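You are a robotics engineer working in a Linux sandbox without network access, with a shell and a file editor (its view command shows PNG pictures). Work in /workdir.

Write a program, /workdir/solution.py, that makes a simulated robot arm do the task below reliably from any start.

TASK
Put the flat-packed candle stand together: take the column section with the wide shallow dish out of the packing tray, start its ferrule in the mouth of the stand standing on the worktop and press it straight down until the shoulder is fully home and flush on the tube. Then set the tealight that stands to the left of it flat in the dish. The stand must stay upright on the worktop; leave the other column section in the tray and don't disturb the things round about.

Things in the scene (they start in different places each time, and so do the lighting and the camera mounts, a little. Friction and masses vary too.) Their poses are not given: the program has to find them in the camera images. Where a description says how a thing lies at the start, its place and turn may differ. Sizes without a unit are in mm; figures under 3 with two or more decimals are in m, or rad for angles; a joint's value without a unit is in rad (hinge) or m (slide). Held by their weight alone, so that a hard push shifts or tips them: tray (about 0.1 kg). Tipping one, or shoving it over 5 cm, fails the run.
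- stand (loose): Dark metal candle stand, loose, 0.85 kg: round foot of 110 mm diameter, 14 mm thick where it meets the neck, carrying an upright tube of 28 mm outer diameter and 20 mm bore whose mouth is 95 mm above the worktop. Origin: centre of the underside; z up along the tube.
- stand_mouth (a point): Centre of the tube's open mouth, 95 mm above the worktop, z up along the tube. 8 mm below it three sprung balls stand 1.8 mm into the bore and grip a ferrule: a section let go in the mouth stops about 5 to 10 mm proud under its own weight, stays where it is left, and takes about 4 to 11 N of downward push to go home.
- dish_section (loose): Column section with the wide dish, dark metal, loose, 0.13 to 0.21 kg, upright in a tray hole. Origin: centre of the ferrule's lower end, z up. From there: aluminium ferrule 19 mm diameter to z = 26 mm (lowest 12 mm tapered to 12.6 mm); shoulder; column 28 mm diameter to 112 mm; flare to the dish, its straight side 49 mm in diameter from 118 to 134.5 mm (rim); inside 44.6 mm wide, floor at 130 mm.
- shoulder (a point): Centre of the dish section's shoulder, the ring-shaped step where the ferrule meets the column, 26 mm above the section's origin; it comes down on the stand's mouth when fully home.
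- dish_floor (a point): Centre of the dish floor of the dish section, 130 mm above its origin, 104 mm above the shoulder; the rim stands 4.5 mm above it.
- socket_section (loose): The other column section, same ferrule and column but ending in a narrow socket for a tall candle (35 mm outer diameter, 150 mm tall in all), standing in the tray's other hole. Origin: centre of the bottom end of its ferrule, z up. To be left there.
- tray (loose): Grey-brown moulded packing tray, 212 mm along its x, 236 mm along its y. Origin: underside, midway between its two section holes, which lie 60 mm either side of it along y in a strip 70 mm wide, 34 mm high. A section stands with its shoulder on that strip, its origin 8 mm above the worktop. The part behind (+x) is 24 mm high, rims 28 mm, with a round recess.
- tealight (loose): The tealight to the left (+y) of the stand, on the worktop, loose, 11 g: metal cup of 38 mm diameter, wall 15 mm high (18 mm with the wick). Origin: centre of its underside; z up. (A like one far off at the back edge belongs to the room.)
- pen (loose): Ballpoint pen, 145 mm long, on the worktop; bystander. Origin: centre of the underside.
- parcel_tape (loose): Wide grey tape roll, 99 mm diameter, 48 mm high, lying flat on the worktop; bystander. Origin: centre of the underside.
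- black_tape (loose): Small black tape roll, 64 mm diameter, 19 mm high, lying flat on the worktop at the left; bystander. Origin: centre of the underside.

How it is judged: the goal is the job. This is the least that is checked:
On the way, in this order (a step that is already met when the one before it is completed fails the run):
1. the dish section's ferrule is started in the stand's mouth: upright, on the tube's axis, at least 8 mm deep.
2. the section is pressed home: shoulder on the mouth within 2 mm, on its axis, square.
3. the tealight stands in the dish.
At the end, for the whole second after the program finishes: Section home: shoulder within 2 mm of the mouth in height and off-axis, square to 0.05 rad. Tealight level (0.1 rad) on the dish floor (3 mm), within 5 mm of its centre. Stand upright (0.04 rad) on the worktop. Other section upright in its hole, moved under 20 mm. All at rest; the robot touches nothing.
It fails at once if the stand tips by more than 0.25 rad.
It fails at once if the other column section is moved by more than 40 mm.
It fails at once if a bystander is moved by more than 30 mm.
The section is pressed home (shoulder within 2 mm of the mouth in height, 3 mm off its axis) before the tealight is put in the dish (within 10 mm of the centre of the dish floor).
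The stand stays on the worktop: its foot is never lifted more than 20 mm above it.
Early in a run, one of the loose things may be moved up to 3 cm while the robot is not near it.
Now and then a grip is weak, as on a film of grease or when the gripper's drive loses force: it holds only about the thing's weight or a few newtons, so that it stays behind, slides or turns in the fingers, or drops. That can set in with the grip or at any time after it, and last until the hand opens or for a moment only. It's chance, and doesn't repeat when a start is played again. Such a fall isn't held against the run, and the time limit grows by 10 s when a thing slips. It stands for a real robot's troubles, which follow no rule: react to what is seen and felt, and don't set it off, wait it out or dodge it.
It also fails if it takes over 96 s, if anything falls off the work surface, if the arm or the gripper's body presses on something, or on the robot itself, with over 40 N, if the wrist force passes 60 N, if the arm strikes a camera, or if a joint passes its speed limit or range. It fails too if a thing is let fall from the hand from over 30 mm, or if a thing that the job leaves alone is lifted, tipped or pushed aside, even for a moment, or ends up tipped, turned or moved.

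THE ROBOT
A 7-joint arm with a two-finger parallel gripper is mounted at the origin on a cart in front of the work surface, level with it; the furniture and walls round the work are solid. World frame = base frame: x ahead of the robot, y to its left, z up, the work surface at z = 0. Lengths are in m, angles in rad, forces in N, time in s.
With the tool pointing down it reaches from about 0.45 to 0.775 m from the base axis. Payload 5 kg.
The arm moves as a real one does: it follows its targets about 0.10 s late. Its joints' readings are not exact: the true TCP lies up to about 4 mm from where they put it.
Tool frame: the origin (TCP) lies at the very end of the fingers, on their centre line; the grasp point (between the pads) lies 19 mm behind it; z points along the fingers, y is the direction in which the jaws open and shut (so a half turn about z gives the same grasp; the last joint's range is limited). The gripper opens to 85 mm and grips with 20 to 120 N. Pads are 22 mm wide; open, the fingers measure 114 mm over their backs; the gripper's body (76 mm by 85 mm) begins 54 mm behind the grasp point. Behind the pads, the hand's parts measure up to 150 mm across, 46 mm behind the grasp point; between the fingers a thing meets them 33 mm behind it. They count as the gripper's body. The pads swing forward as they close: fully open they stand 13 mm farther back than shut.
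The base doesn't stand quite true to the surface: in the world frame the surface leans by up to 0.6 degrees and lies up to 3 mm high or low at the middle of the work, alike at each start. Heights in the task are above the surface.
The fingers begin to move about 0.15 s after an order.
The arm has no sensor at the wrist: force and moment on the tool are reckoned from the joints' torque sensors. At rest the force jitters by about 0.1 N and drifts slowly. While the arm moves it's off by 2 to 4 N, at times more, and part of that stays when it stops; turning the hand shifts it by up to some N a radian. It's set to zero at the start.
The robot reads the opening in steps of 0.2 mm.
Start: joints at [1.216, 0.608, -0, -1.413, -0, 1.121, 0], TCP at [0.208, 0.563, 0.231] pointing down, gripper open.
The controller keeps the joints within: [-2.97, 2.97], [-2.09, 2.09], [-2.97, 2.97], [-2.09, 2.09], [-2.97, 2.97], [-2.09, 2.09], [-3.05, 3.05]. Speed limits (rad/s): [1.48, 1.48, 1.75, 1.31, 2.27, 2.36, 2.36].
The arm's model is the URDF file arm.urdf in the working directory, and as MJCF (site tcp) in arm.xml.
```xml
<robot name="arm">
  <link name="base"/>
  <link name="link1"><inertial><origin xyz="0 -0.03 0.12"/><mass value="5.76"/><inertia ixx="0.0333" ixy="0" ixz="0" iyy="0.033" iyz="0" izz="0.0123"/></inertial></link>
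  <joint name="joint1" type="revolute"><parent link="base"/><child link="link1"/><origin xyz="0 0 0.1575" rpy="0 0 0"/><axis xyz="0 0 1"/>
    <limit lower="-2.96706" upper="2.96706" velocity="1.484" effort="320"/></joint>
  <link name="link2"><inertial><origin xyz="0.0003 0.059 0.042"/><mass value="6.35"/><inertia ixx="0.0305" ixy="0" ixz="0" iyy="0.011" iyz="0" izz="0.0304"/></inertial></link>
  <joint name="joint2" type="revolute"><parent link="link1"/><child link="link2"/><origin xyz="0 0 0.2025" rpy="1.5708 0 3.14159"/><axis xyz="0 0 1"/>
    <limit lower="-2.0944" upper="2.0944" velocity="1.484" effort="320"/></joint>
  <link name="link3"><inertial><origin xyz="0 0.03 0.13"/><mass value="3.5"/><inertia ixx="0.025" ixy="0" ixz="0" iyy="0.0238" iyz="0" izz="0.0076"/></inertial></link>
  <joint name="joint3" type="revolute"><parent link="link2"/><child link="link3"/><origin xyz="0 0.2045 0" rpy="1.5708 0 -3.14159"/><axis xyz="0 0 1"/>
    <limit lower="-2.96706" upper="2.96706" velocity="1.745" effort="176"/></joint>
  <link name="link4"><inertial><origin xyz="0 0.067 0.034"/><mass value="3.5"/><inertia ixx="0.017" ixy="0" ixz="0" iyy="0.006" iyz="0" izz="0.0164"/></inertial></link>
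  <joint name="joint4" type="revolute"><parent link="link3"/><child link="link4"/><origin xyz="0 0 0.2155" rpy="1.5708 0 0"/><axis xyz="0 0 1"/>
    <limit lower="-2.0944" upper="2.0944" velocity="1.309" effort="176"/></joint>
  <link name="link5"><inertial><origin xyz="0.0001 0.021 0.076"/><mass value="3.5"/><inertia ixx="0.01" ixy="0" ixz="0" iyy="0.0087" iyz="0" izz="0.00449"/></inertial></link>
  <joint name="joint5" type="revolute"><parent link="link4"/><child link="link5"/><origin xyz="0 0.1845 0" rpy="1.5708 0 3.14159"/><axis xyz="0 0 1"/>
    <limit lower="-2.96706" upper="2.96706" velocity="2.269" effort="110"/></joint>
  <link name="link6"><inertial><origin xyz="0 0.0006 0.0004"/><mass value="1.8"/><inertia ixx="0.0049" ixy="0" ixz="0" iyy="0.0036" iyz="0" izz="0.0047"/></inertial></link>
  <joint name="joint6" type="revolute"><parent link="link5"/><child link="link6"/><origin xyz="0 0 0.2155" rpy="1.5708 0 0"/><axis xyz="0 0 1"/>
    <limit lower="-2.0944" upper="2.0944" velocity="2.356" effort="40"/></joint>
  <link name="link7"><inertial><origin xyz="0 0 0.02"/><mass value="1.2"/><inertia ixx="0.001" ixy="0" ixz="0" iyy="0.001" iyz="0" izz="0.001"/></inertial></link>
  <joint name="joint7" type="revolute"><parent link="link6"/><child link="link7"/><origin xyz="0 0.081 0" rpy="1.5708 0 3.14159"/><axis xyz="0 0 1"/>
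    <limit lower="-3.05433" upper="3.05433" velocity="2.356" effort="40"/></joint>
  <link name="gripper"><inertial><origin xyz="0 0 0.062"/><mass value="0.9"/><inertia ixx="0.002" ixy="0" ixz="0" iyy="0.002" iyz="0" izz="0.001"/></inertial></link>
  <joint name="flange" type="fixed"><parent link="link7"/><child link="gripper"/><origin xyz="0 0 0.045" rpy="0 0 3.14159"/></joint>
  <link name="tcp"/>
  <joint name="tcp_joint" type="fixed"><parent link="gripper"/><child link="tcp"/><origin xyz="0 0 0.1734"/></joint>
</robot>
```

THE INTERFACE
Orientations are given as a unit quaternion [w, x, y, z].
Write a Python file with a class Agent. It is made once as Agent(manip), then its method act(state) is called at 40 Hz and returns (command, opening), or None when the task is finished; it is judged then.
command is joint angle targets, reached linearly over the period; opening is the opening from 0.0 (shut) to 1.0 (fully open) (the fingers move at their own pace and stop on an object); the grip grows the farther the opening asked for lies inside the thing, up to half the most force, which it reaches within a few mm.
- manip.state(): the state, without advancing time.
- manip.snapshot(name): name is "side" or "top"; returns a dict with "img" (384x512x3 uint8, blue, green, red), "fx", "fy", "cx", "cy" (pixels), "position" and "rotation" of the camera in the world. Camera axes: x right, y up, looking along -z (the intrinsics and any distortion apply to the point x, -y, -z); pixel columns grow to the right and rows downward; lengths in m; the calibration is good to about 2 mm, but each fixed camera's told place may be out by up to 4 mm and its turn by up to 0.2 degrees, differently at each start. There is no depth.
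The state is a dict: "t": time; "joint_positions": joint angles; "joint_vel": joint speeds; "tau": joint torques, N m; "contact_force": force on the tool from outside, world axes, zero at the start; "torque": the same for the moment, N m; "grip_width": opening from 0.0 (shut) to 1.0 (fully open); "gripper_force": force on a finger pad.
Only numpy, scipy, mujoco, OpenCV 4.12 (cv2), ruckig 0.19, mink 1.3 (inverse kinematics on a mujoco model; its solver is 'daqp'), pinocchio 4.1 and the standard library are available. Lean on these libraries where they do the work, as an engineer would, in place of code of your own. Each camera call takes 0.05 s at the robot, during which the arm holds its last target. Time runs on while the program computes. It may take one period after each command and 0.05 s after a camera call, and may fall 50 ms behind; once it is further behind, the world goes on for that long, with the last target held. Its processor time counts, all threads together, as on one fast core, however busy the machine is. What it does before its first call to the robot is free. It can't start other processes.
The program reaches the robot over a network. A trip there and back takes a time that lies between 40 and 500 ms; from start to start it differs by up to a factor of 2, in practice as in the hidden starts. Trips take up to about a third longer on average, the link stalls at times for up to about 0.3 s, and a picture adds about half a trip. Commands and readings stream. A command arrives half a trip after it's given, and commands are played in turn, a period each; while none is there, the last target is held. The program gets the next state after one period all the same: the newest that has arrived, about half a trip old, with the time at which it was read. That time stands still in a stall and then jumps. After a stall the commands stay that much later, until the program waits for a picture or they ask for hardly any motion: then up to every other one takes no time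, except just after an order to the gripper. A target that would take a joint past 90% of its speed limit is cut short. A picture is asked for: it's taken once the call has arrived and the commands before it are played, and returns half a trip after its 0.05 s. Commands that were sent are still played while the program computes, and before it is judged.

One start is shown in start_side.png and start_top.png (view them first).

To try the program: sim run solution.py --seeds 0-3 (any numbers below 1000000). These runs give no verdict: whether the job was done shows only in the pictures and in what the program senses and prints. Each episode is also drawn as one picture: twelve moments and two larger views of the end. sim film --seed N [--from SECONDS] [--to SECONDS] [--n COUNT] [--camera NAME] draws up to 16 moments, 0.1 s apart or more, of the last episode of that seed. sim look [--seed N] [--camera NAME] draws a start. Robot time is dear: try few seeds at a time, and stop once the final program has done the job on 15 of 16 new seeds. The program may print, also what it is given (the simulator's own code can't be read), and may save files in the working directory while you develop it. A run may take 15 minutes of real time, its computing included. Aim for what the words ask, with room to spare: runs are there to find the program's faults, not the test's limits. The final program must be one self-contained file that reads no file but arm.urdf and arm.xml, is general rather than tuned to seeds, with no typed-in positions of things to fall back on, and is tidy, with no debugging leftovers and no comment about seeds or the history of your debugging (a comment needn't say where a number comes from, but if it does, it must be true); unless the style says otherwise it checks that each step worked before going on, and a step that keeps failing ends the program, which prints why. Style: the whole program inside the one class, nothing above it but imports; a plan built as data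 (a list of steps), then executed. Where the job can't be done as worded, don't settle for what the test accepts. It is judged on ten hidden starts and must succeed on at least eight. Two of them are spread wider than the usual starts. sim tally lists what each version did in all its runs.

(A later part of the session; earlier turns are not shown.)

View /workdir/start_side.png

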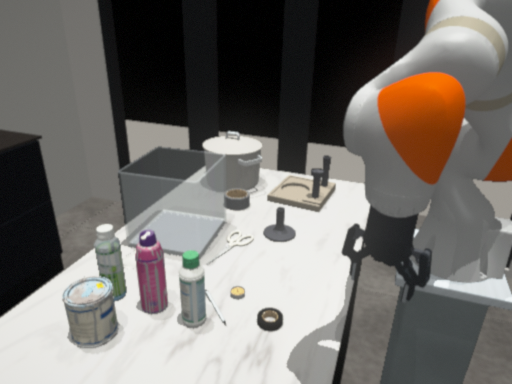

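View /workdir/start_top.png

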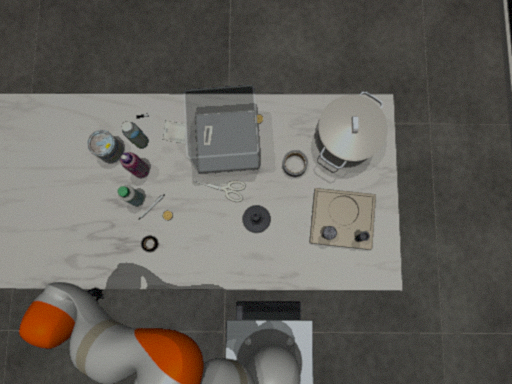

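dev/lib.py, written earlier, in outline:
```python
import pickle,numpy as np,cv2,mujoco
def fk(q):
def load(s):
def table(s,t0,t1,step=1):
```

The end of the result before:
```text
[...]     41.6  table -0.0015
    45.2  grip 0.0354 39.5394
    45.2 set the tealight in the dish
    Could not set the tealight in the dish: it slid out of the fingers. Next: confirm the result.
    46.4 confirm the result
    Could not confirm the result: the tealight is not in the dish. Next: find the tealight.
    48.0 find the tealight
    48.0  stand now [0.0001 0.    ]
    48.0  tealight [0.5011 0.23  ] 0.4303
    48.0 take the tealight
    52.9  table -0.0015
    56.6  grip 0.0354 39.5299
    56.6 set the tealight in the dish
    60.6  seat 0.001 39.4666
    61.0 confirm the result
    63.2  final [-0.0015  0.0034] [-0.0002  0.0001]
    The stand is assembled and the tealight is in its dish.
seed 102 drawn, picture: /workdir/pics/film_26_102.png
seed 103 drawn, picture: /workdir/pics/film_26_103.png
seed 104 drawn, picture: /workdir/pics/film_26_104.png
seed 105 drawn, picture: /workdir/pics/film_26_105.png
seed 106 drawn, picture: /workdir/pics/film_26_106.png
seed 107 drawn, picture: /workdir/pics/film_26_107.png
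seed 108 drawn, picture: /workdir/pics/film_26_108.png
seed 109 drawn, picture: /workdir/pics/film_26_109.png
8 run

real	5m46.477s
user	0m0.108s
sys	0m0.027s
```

```bash
cd /workdir/dev; python -c "
from lib import *
np.set_printoptions(precision=3,suppress=True,linewidth=200)
for s,t in ((103,19.6),(107,20.7),(109,17.8),(102,21.9)):
  S=[r[1] for r in load(s) if r[0]=='st' and t-.45<r[1]['t']<t+.12]
  print(s); print(np.array([x['grip_width']*85 for x in S])); print(np.array([x['gripper_force'] for x in S])); M=np.array([x['torque'] for x in S]); print((M-M[:5].mean(0)).T[:2]); M=np.array([x['contact_force'] for x in S]); print((M-M[:5].mean(0)).T[:2])
table(109,45,46.5,2); table(109,26,31.4,10);table(109,59.5,61,3)
R=load(104); i=[k for k,r in enumerate(R) if r[0]=='mark' and r[2]==' held'][0]
r=[r for r in R[:i] if r[0]=='pic'][-1]; v=r[3]; p=(fk(r[4])-[0,0,.1]-v['position'])@v['axes']; u=int(v['cx']-v['fx']*p[0]/p[2]); w=int(v['cy']+v['fy']*p[1]/p[2])
a=cv2.resize(v['img'][w-55:w+55,u-30:u+30],None,fx=8,fy=8,interpolation=cv2.INTER_CUBIC)
v=[r for r in load(109) if r[0]=='pic'][-1][3]; b=cv2.resize(v['img'][140:250,220:330],None,fx=8,fy=8,interpolation=cv2.INTER_CUBIC)
v=[r for r in load(109) if r[0]=='pic'][-2][3]; c=cv2.resize(v['img'][170:225,230:285],None,fx=16,fy=16,interpolation=cv2.INTER_CUBIC)
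cv2.imwrite('/tmp/t.png',np.hstack([a,b[:,200:680],np.clip(c*1.6,0,255).astype(np.uint8)]))"
```

View /tmp/t.png

View /workdir/pics/film_26_104.png

```text
103
[67.171 66.523 65.659 64.579 63.715 62.851 61.555 61.123 60.259 59.611 58.1   57.884 56.804 55.94  55.076 54.212 52.916 52.484 51.62  50.756 50.756 50.756]
[0.    0.    0.    0.    0.    0.    0.    0.    0.    0.    0.    0.    0.    0.    0.    0.    0.19  0.    0.    0.002 0.032 0.048]
[[ 0.004  0.     0.004  0.001 -0.009 -0.014 -0.015 -0.005 -0.011 -0.014 -0.008  0.003 -0.008 -0.005 -0.007 -0.018 -0.077 -0.012  0.013  0.015  0.022  0.007]
 [ 0.004 -0.005 -0.006  0.     0.006  0.003  0.007  0.007  0.002  0.01  -0.001  0.012  0.014  0.015  0.009  0.028  0.007  0.021  0.017  0.023  0.013 -0.   ]]
[[ 0.036  0.038 -0.008 -0.045 -0.021 -0.045 -0.003 -0.065  0.018 -0.03   0.023 -0.066 -0.104 -0.062 -0.021 -0.223 -0.01  -0.089  0.022 -0.022  0.085  0.122]
 [-0.031  0.014 -0.004 -0.02   0.041  0.007 -0.069 -0.014 -0.078 -0.023 -0.057  0.016  0.003 -0.026 -0.053 -0.056 -0.206 -0.158 -0.067 -0.025 -0.003 -0.077]]
107
[64.579 63.931 63.067 62.203 61.123 60.259 59.611 58.748 57.884 57.02  56.156 55.292 54.428 53.348 52.484 51.62  50.756 50.756 50.756 50.756 50.756 50.756 50.756]
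[0.    0.    0.    0.    0.    0.    0.    0.    0.    0.    0.    0.    0.    0.    0.001 0.005 0.    0.048 0.075 0.084 0.088 0.091 0.094]
[[ 0.006 -0.002 -0.009  0.002  0.001 -0.017 -0.014 -0.023 -0.009 -0.002 -0.009 -0.015 -0.007 -0.022 -0.022 -0.021 -0.022 -0.06  -0.055 -0.051 -0.063 -0.064 -0.065]
 [ 0.004 -0.004  0.008 -0.008  0.     0.013  0.009  0.009  0.004 -0.004  0.     0.011  0.007  0.008  0.015  0.02   0.027  0.025  0.016  0.007  0.016  0.008  0.017]]
[[ 0.029 -0.003 -0.001 -0.024 -0.001  0.042  0.062  0.048  0.008  0.019 -0.021  0.045  0.025 -0.029 -0.029  0.126 -0.06   0.033  0.054  0.083  0.014  0.023 -0.001]
 [ 0.004  0.013  0.018 -0.082  0.047 -0.032  0.013  0.028 -0.04   0.056  0.051  0.02   0.009 -0.009 -0.028 -0.018 -0.042 -0.289 -0.346 -0.299 -0.389 -0.403 -0.343]]
109
[65.659 64.579 63.715 62.851 61.987 61.123 60.259 59.611 58.532 57.668 56.804 55.94  55.076 54.428 53.348 52.484 51.62  50.756 50.756 50.756 50.756 50.756 50.756]
[0.    0.    0.    0.    0.    0.    0.    0.    0.    0.    0.    0.    0.    0.    0.    0.024 0.    0.    0.02  0.132 0.106 0.089 0.108]
[[ 0.002  0.007 -0.007 -0.005  0.003  0.002 -0.007 -0.008 -0.004 -0.004 -0.006 -0.018  0.004  0.    -0.004 -0.004 -0.013 -0.013 -0.012 -0.017 -0.003 -0.013 -0.002]
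 [-0.007 -0.     0.003 -0.002  0.007 -0.011  0.004  0.003  0.006 -0.01   0.001 -0.006 -0.003 -0.007  0.004  0.005 -0.01   0.012  0.029  0.068  0.063  0.053  0.068]]
[[ 0.033  0.004 -0.005  0.015 -0.048 -0.044  0.028  0.074 -0.007  0.011  0.003  0.006 -0.062  0.02  -0.044 -0.115  0.043  0.015 -0.149 -0.115 -0.255 -0.132 -0.207]
 [ 0.065 -0.03  -0.055  0.024 -0.004 -0.067 -0.009 -0.12  -0.112  0.033 -0.056  0.011 -0.076 -0.058  0.044 -0.03  -0.078 -0.216 -0.125 -0.177 -0.044 -0.073 -0.109]]
102
[65.011 64.579 63.283 62.851 61.555 61.339 60.259 58.964 58.1   57.236 56.804 55.508 54.644 54.212 53.348 52.484 51.62  50.756 50.756 50.756 50.756 50.756 50.756]
[0.    0.    0.    0.    0.    0.    0.    0.    0.    0.    0.    0.079 0.334 0.    0.    0.002 0.001 0.01  0.053 0.071 0.104 0.113 0.104]
[[-0.001  0.001 -0.004  0.003  0.001 -0.004 -0.003 -0.004 -0.    -0.002 -0.007 -0.028 -0.127 -0.005 -0.016 -0.008 -0.011 -0.014 -0.026 -0.027 -0.046 -0.04  -0.038]
 [-0.006 -0.006  0.006  0.001  0.005 -0.002 -0.001 -0.004 -0.003 -0.001  0.002 -0.012 -0.017  0.012  0.002  0.009  0.012  0.004  0.013  0.006 -0.003 -0.015 -0.016]]
[[ 0.059 -0.027  0.001 -0.042  0.008 -0.074  0.021  0.087  0.064  0.015  0.057  0.066  0.078 -0.061  0.064  0.028 -0.032  0.009 -0.032  0.003  0.109  0.096  0.093]
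 [-0.001  0.02  -0.01  -0.02   0.01  -0.025  0.041 -0.049 -0.031 -0.017  0.009 -0.012 -0.416 -0.003  0.006 -0.02   0.033 -0.111 -0.217 -0.168 -0.243 -0.193 -0.186]]
45.03 z 3.86 cmd 3.86 F [ 1.3  0.6 -1. ] M [-10.   8. -11.] w 39.5/34 gf 0.1
45.08 z 3.91 cmd 3.86 F [-1.4 -0.  12.8] M [-33.  72. -10.] w 36.1/34 gf 24.8
45.13 z 4.09 cmd 3.86 F [-1.7 -0.3 11.2] M [-35.  69.  -9.] w 35.4/34 gf 40.0
45.18 z 4.10 cmd 3.86 F [-1.6 -0.4 10.7] M [-32.  65. -10.] w 35.4/34 gf 40.1
--  grip
-- set the tealight in the dish
45.23 z 4.09 cmd 3.89 F [ 2.5  1.5 -0.3] M [-3. -4. -4.] w 35.4/34 gf 39.5
45.28 z 3.95 cmd 4.57 F [ 1.3  1.  -0.8] M [-6.  3. -6.] w 35.4/34 gf 40.1
45.33 z 3.88 cmd 7.09 F [ 1.4  1.  -0.8] M [-7.  4. -7.] w 36.5/34 gf 13.4
45.38 z 3.86 cmd 12.09 F [ 1.6  1.  -0.8] M [-6.  4. -8.] w 37.1/34 gf 2.6
45.43 z 3.86 cmd 19.58 F [ 1.5  1.  -0.8] M [-8.  5. -8.] w 37.6/34 gf 0.5
45.48 z 3.89 cmd 29.58 F [ 1.6  1.1 -1. ] M [-7.  5. -8.] w 37.6/34 gf 0.4
45.53 z 4.21 cmd 42.05 F [ 1.7  0.9 -2.2] M [-15.  12. -12.] w 37.6/34 gf 0.3
45.58 z 5.22 cmd 56.36 F [ 1.2  0.9 -2.7] M [-15.  11.  -6.] w 37.6/34 gf 0.3
45.63 z 8.66 cmd 71.33 F [ 1.5  1.1 -2.9] M [-10.   7.  -6.] w 37.6/34 gf 0.3
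45.68 z 14.02 cmd 86.32 F [ 2.3 -0.2 -3.2] M [-16.   8. -34.] w 37.4/34 gf 0.0
45.73 z 21.78 cmd 101.32 F [ 1.2  0.7 -5. ] M [-38.  33.  -7.] w 35.9/34 gf 0.0
45.78 z 32.00 cmd 116.31 F [ 1.3  0.3 -1.9] M [  0.  -5. -15.] w 34.6/34 gf 0.0
45.83 z 44.40 cmd 131.30 F [ 1.5  0.2 -3. ] M [-22.  18. -15.] w 34.6/34 gf 0.0
45.88 z 58.30 cmd 146.30 F [ 1.1  1.5 -1.8] M [-9.  9.  5.] w 34.6/34 gf 0.0
45.93 z 72.90 cmd 161.29 F [ 1.6  0.6 -1.3] M [-14.   9. -15.] w 34.6/34 gf 0.0
45.98 z 87.76 cmd 176.12 F [ 1.9  1.5 -0.6] M [-3.  1. -3.] w 34.6/34 gf 0.0
46.03 z 102.71 cmd 189.81 F [ 1.3 -0.5 -1.4] M [-18.  13. -24.] w 34.6/34 gf 0.0
46.08 z 117.69 cmd 201.27 F [ 1.3  0.8 -1.4] M [-14.  13.  -6.] w 34.6/34 gf 0.0
46.13 z 132.67 cmd 210.22 F [ 2.1 -0.2 -1.8] M [-24.  17. -29.] w 34.6/34 gf 0.0
46.18 z 147.65 cmd 216.68 F [ 1.8  1.2 -1.1] M [-10.   7.  -9.] w 34.6/34 gf 0.0
46.23 z 162.56 cmd 220.64 F [ 0.8  0.2 -2.3] M [-35.  31. -10.] w 34.6/34 gf 0.0
46.28 z 176.91 cmd 222.26 F [ 0.6 -0.1 -1.2] M [-32.  28.  -9.] w 34.6/34 gf 0.0
46.33 z 189.91 cmd 222.52 F [ 1.5  1.1 -0.3] M [-20.  19.  -4.] w 34.6/34 gf 0.0
-- confirm the result
46.38 z 200.89 cmd 222.56 F [1.1 0.2 0.6] M [-19.  14. -13.] w 34.6/34 gf 0.0
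46.43 z 209.54 cmd 223.57 F [1.4 1.1 1.3] M [-6.  6. -4.] w 34.6/34 gf 0.0
46.48 z 215.75 cmd 227.17 F [ 1.2  1.  -1. ] M [-37.  36.  -2.] w 34.6/34 gf 0.0
26.23 z 198.74 cmd 197.31 F [1.1 0.4 1.2] M [ 51.  -9. -19.] w 47.3/41 gf 61.9
26.48 z 197.55 cmd 196.12 F [0.6 1.  7.5] M [ 67.  -0. -16.] w 47.3/41 gf 62.4
26.73 z 196.27 cmd 194.84 F [-1.3  4.7  5.1] M [179.  29.   3.] w 47.3/41 gf 62.3
26.98 z 195.27 cmd 193.84 F [-1.8  6.8  8.9] M [222.  47.   3.] w 47.3/41 gf 62.7
27.23 z 194.10 cmd 191.92 F [-0.9  5.9  2.9] M [188.  36.  -8.] w 47.3/41 gf 62.3
27.48 z 192.57 cmd 187.42 F [-0.7  6.6  4.1] M [207.  35. -10.] w 47.3/41 gf 62.3
27.73 z 188.02 cmd 184.42 F [-1.1  8.1  5.9] M [235.  50. -13.] w 47.3/41 gf 62.5
27.98 z 184.92 cmd 183.49 F [-1.1  7.6  5.2] M [240.  48. -10.] w 47.3/41 gf 62.4
28.23 z 183.97 cmd 182.54 F [-1.   8.7  6.9] M [254.  50. -13.] w 47.3/41 gf 62.5
28.48 z 182.91 cmd 181.48 F [-1.1  8.4  6.9] M [252.  52. -12.] w 47.3/41 gf 62.5
28.73 z 181.82 cmd 180.38 F [-1.5  8.5  8. ] M [265.  58.  -8.] w 47.3/41 gf 62.6
28.98 z 180.78 cmd 179.34 F [-2.2  9.1 10.7] M [307.  68.  -4.] w 47.3/41 gf 62.7
29.23 z 179.85 cmd 178.42 F [-3.  10.8 14.2] M [342.  85.   1.] w 47.3/41 gf 63.0
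29.48 z 178.93 cmd 177.50 F [-3.   9.7 12.3] M [315.  80.   5.] w 47.3/41 gf 62.9
29.73 z 177.98 cmd 176.55 F [-2.8  9.6 12.1] M [320.  79.   1.] w 47.3/41 gf 62.9
29.97 z 177.06 cmd 175.63 F [-2.3  9.9 12.6] M [332.  79. -12.] w 47.3/41 gf 62.9
30.23 z 176.10 cmd 174.67 F [-2.3 10.  12.4] M [327.  81. -12.] w 47.3/41 gf 62.9
30.43 z 175.34 cmd 173.91 F [-2.7  9.9 13.3] M [345.  83.  -6.] w 47.3/41 gf 62.9
30.73 z 174.61 cmd 173.18 F [-2.4 10.5 13.6] M [359.  81. -10.] w 47.3/41 gf 62.9
30.98 z 173.64 cmd 172.21 F [-2.4 11.  13.1] M [356.  81.  -9.] w 47.3/41 gf 62.9
--  stop
31.23 z 172.83 cmd 173.13 F [-2.7 13.  16.8] M [412. 103. -17.] w 47.3/64 gf 63.2
59.57 z 211.52 cmd 209.52 F [ 1.2  0.3 -0.6] M [  8. -10. -11.] w 35.2/34 gf 39.1
59.64 z 209.95 cmd 209.02 F [2.2 0.1 0.5] M [ 15. -21. -29.] w 35.2/34 gf 39.1
59.72 z 209.60 cmd 208.17 F [ 2.3 -0.1  1.2] M [ 20. -26. -31.] w 35.2/34 gf 39.1
59.79 z 209.54 cmd 208.10 F [2.2 0.1 1.3] M [ 19. -25. -29.] w 35.2/34 gf 39.1
59.87 z 209.48 cmd 208.05 F [ 2.5 -0.1  1.7] M [ 19. -27. -35.] w 35.2/34 gf 39.1
59.94 z 208.82 cmd 207.39 F [ 2.7 -0.4  1.4] M [ 20. -30. -41.] w 35.2/34 gf 39.1
60.02 z 208.29 cmd 206.86 F [ 2.1 -0.5  1.7] M [ 24. -32. -35.] w 35.2/34 gf 39.1
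60.09 z 208.13 cmd 206.69 F [ 1.8 -0.5  1.6] M [ 20. -29. -31.] w 35.2/34 gf 39.1
60.17 z 207.90 cmd 206.47 F [ 1.8 -0.5  1.8] M [ 22. -29. -32.] w 35.2/34 gf 39.1
60.24 z 207.35 cmd 205.92 F [ 1.8 -0.3  1.6] M [ 24. -30. -28.] w 35.2/34 gf 39.1
60.32 z 206.91 cmd 205.48 F [1.9 0.  1.5] M [ 23. -28. -26.] w 35.2/34 gf 39.1
60.39 z 206.69 cmd 205.26 F [2.1 0.5 1.3] M [ 19. -25. -23.] w 35.2/34 gf 39.1
60.47 z 206.36 cmd 204.93 F [1.9 0.9 1. ] M [ 16. -19. -15.] w 35.2/34 gf 39.1
60.53 z 205.94 cmd 204.51 F [1.6 0.9 1. ] M [ 17. -20.  -8.] w 35.2/34 gf 39.1
--  seat
60.62 z 205.56 cmd 205.86 F [1.3 0.5 5.2] M [  7. -22.  -5.] w 35.2/52 gf 39.5
60.69 z 205.43 cmd 205.86 F [ 0.9 -0.1  9.1] M [ -8. -18.  -3.] w 35.2/52 gf 39.8
60.77 z 205.27 cmd 205.86 F [ 0.6 -0.6 15.2] M [-28. -13.  -0.] w 35.2/52 gf 40.3
60.84 z 205.23 cmd 205.86 F [ 0.6 -0.6 14.6] M [-32. -12.   8.] w 35.2/52 gf 40.3
60.92 z 205.65 cmd 205.86 F [1.  1.6 1.3] M [ 20. -19.   8.] w 35.2/52 gf 39.1
60.99 z 205.79 cmd 205.86 F [1.1 1.5 1. ] M [ 15. -16.   3.] w 41.3/52 gf 0.0
```

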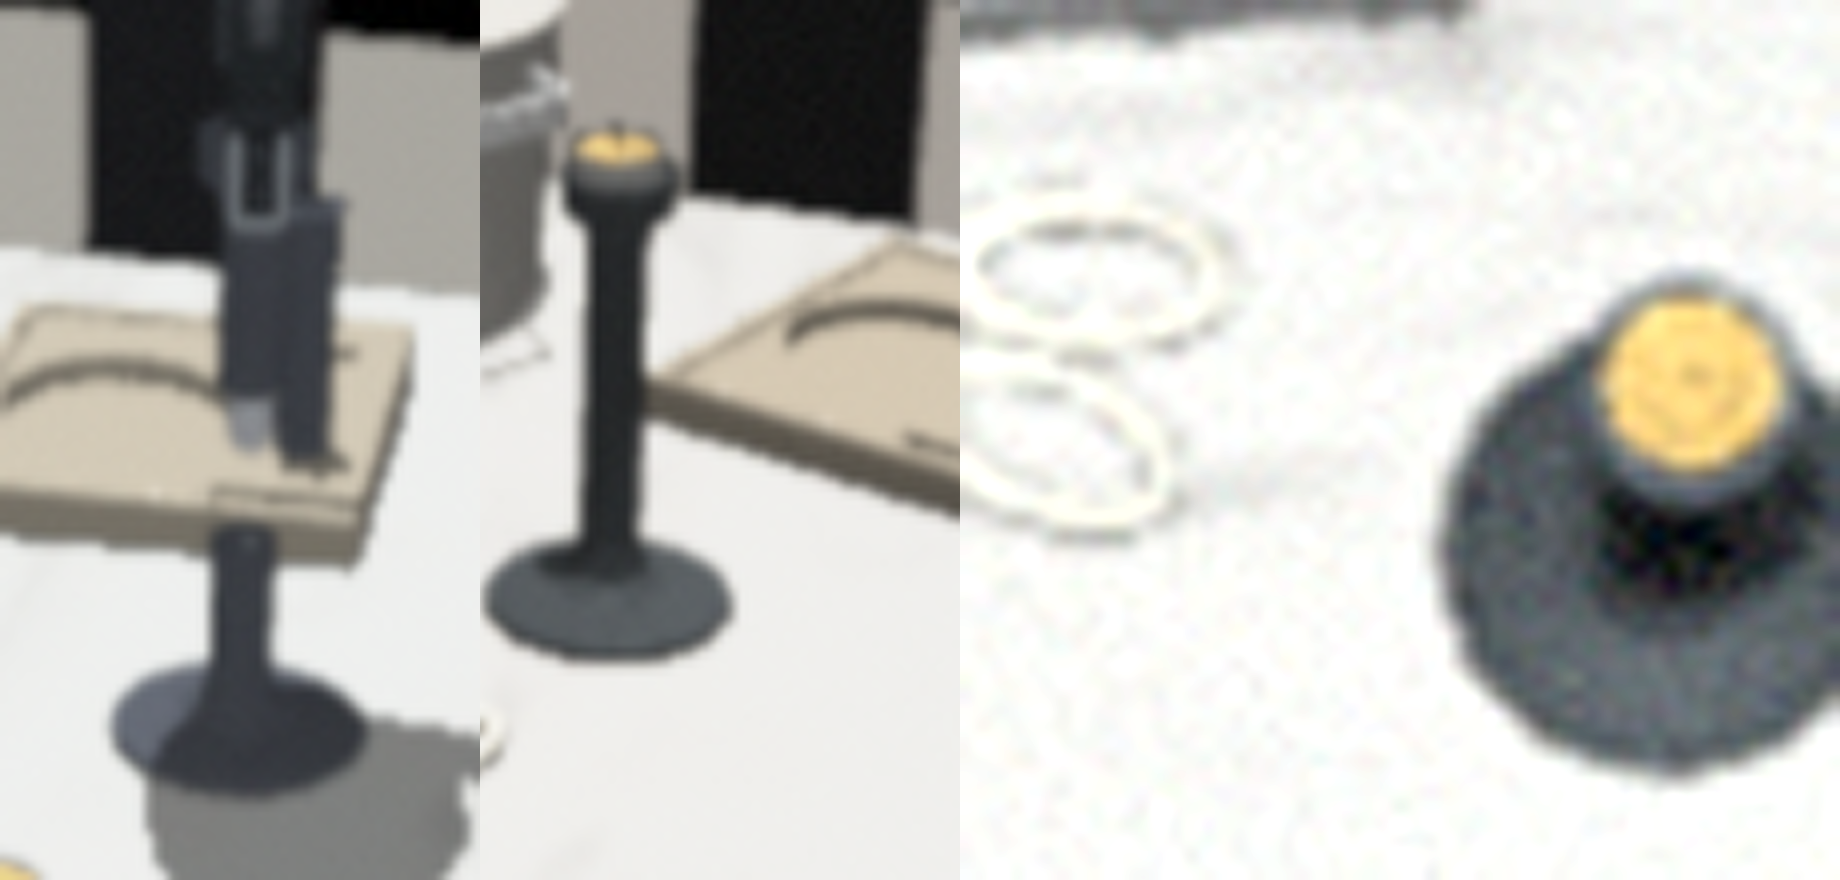

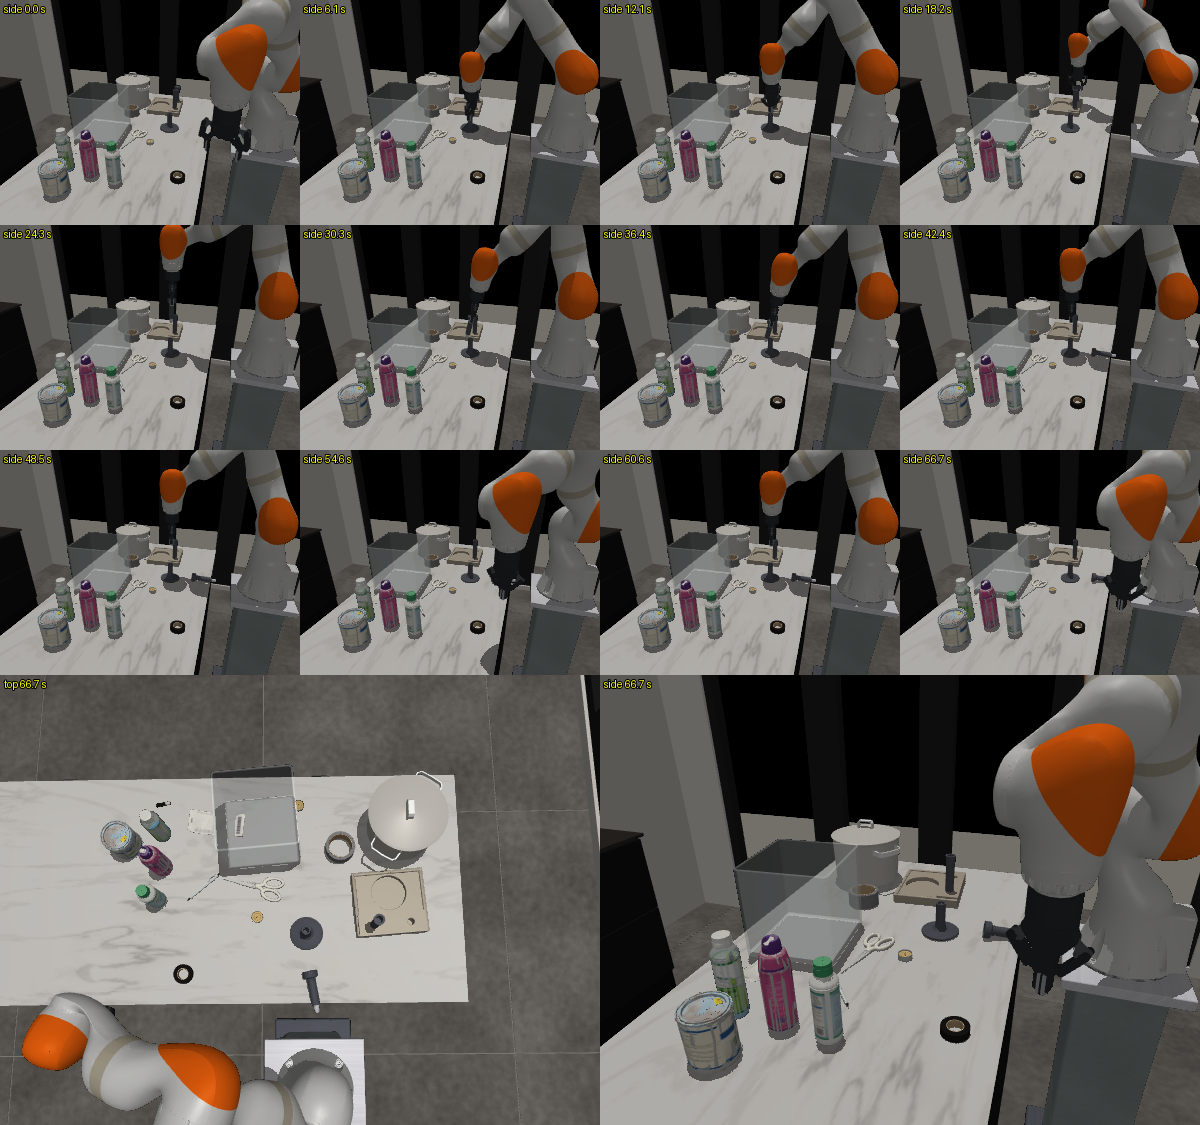

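```bash
cd /workdir/dev; cat > ins.py <<'E'
from lib import *
import sys
np.set_printoptions(precision=2,suppress=True,linewidth=200)
for s in sys.argv[1:]:
    R=load(s); mk=[(k,r[2]) for k,r in enumerate(R) if r[0]=='mark']
    try: a=[k for k,n in mk if n=='start the ferrule'][0]; b=[k for k,n in mk if n==' stop'][0]
    except IndexError: continue
    S=[r[1] for r in R[a:b] if r[0]=='st']; z=np.array([fk(x['joint_positions'])[2] for x in S]); dep=(z[-1]+.026-z)*1e3
    M=np.array([x['torque'] for x in S]); F=np.array([x['contact_force'] for x in S]); base=(dep>-6)&(dep<0)
    dM=M-M[base].mean(0); dF=F-F[base].mean(0); on=np.where((np.linalg.norm(dM[:,:2],axis=1)>.45)&(dep>-1))[0]
    late=(dep>20)&(dep<25)
    g=[k for k,n in mk if n==' grip'][0]; G=[r[1] for r in R[g-40:g+8] if r[0]=='st']
    print(s,'onset depth',round(dep[on[0]],1) if len(on) else None,'F',dF[late].mean(0),'M',dM[late].mean(0),'| grip dF',G[-1]['contact_force']-G[-14]['contact_force'],'dM',G[-1]['torque']-G[-14]['torque'])
E
python ins.py 11 100 101 102 103 105 106 107 108 109; python -c "
from lib import *
table(109,19.7,21.8,2)"
```

```text
11 onset depth 12.3 F [-2.03  3.02  9.81] M [0.5  0.14 0.1 ] | grip dF [-1.38  2.48 12.56] dM [ 0.59  0.24 -0.  ]
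100 onset depth 10.1 F [-0.23  4.2  10.02] M [1.3  0.25 0.03] | grip dF [-1.7   1.59 11.71] dM [0.54 0.3  0.01]
101 onset depth 7.2 F [-0.48 -0.16  8.25] M [-0.02 -0.01 -0.03] | grip dF [-0.95  2.34 11.93] dM [0.47 0.23 0.03]
102 onset depth 12.3 F [ 0.54 -2.54  7.64] M [-0.36  0.13 -0.05] | grip dF [-1.43  1.17 10.18] dM [ 0.29  0.24 -0.02]
103 onset depth 13.5 F [-0.    1.22  7.99] M [0.38 0.14 0.13] | grip dF [ 0.22 -0.24  6.9 ] dM [0.05 0.05 0.08]
105 onset depth 14.8 F [-0.41  1.25  7.13] M [0.15 0.28 0.13] | grip dF [-0.29  0.32  4.03] dM [0.18 0.24 0.02]
106 onset depth 9.7 F [-3.22  4.2   9.22] M [ 1.3   0.58 -0.07] | grip dF [-0.43  0.09  8.05] dM [0.1  0.13 0.12]
107 onset depth 8.0 F [-2.69  5.51  9.84] M [ 1.32  0.69 -0.21] | grip dF [-1.21  0.41  9.13] dM [ 0.19  0.02 -0.17]
108 onset depth 9.3 F [-0.56  3.47 11.56] M [1.45 0.36 0.05] | grip dF [-1.36  1.   12.72] dM [0.2  0.25 0.01]
109 onset depth 2.0 F [-3.29  8.95 12.77] M [2.97 0.88 0.06] | grip dF [ 0.77 -1.45  6.86] dM [-0.33  0.01 -0.04]
19.74 z 111.32 cmd 111.33 F [ 1.5 -0.2  1.2] M [ 21.  -8. -28.] w 60.3/51 gf 0.0
19.79 z 111.33 cmd 111.33 F [ 1.4 -0.2  1.1] M [ 20.  -7. -27.] w 58.5/51 gf 0.0
19.84 z 111.33 cmd 111.33 F [ 1.4 -0.2  1.1] M [ 20.  -7. -27.] w 56.8/51 gf 0.0
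19.89 z 111.33 cmd 111.33 F [ 1.3 -0.1  1.2] M [ 20.  -7. -28.] w 55.1/51 gf 0.0
19.94 z 111.34 cmd 111.33 F [ 1.3 -0.1  1.2] M [ 18.  -6. -26.] w 53.3/51 gf 0.0
19.99 z 111.34 cmd 111.33 F [1.2 0.1 1.2] M [ 19.  -6. -26.] w 51.6/51 gf 0.0
--  gauge
20.04 z 111.33 cmd 111.33 F [ 1.4 -0.3  1.4] M [ 16.  -9. -24.] w 50.8/51 gf 0.1
20.09 z 111.33 cmd 111.33 F [ 1.5 -0.3  1.2] M [ 15.  -9. -24.] w 50.8/51 gf 0.2
20.14 z 111.34 cmd 111.33 F [ 1.4 -0.1  1.2] M [ 16.  -7. -24.] w 50.8/51 gf 0.1
20.19 z 111.33 cmd 111.33 F [ 1.3 -0.2  1.3] M [ 17.  -8. -25.] w 50.8/51 gf 0.1
20.24 z 111.34 cmd 111.33 F [ 1.3 -0.2  1.2] M [ 17.  -8. -24.] w 50.8/51 gf 0.1
20.29 z 111.33 cmd 111.33 F [1.1 0.1 1.1] M [ 17.  -6. -19.] w 50.8/49 gf 0.1
20.34 z 111.33 cmd 111.33 F [1.  0.3 0.7] M [ 15.  -6. -17.] w 50.8/45 gf 0.1
20.39 z 111.32 cmd 111.33 F [0.8 0.3 0.9] M [ 16.  -5. -13.] w 50.8/41 gf 0.1
20.43 z 111.32 cmd 111.33 F [0.7 0.5 0.7] M [ 15.  -5. -12.] w 50.8/41 gf 0.1
20.49 z 111.32 cmd 111.33 F [0.8 0.5 0.9] M [ 17.  -5. -11.] w 50.8/41 gf 0.1
20.54 z 111.32 cmd 111.33 F [0.8 0.6 0.9] M [ 16.  -5. -11.] w 50.8/41 gf 0.1
20.59 z 111.33 cmd 111.33 F [0.8 0.6 0.8] M [ 18.  -6. -12.] w 50.8/41 gf 0.1
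20.64 z 111.33 cmd 111.33 F [0.1 2.1 1.8] M [ 44.   3. -12.] w 49.2/41 gf 0.7
20.69 z 111.53 cmd 111.33 F [ 0.7  0.8 10. ] M [ 20.   7. -15.] w 47.5/41 gf 60.0
20.74 z 111.56 cmd 111.33 F [0.9 0.6 8.8] M [ 13.   4. -18.] w 47.3/41 gf 60.2
20.79 z 111.56 cmd 111.33 F [0.9 0.6 8.8] M [ 11.   3. -16.] w 47.3/41 gf 60.2
--  grip
20.84 z 111.57 cmd 111.53 F [0.9 0.6 8.8] M [ 11.   4. -16.] w 47.3/41 gf 60.2
20.89 z 111.56 cmd 112.99 F [0.9 0.6 8.7] M [ 11.   5. -17.] w 47.3/41 gf 60.2
20.94 z 111.56 cmd 116.74 F [0.8 0.6 8.7] M [ 12.   3. -16.] w 47.3/41 gf 60.2
20.99 z 111.56 cmd 122.99 F [0.8 0.6 8.6] M [ 10.   3. -15.] w 47.3/41 gf 60.2
21.04 z 111.56 cmd 131.52 F [0.8 0.6 8.5] M [ 11.   3. -15.] w 47.3/41 gf 60.2
21.09 z 111.65 cmd 141.31 F [1.  0.4 4.2] M [  6.  -3. -15.] w 47.3/41 gf 60.9
21.14 z 112.23 cmd 151.30 F [ 0.2  1.1 -2.6] M [14. -3.  1.] w 47.3/41 gf 61.8
21.19 z 114.29 cmd 161.30 F [ 0.7  0.6 -3.5] M [ 10.  -3. -13.] w 47.3/41 gf 61.8
21.24 z 118.47 cmd 171.29 F [-0.4  0.2 -4. ] M [-1. -0.  7.] w 47.3/41 gf 61.8
21.29 z 124.90 cmd 181.29 F [ 0.6  0.6 -5.2] M [-30.  -0.  -9.] w 47.3/41 gf 61.8
21.34 z 133.16 cmd 191.28 F [ 0.1  1.2 -3.6] M [-9.  1. -1.] w 47.3/41 gf 61.8
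21.39 z 142.49 cmd 201.28 F [ 0.2  1.1 -4.6] M [-40.   3.  -0.] w 47.3/41 gf 61.8
21.44 z 152.25 cmd 211.27 F [-0.5  0.5 -3.9] M [-33.   4.  10.] w 47.3/41 gf 61.8
21.48 z 160.51 cmd 221.27 F [ 1.1  0.2 -3.9] M [-36.   0. -17.] w 47.3/41 gf 61.8
21.54 z 172.14 cmd 231.26 F [ 0.5  0.9 -2.9] M [-16.  -0.  -9.] w 47.3/41 gf 61.9
21.59 z 182.13 cmd 241.25 F [ 0.  -0.1 -3.5] M [-31.   2.  -1.] w 47.3/41 gf 61.9
21.64 z 192.12 cmd 251.25 F [ 0.7  0.2 -3.3] M [-26.  -0. -14.] w 47.3/41 gf 61.9
21.69 z 202.11 cmd 261.24 F [-0.9  0.6 -2.9] M [-18.   4.  17.] w 47.3/41 gf 61.9
21.73 z 210.43 cmd 271.21 F [ 0.1  1.2 -3.9] M [-35.   3.   2.] w 47.3/41 gf 61.9
21.79 z 222.10 cmd 280.54 F [-0.1  0.  -3.9] M [-39.   5.   0.] w 47.3/41 gf 61.9
```

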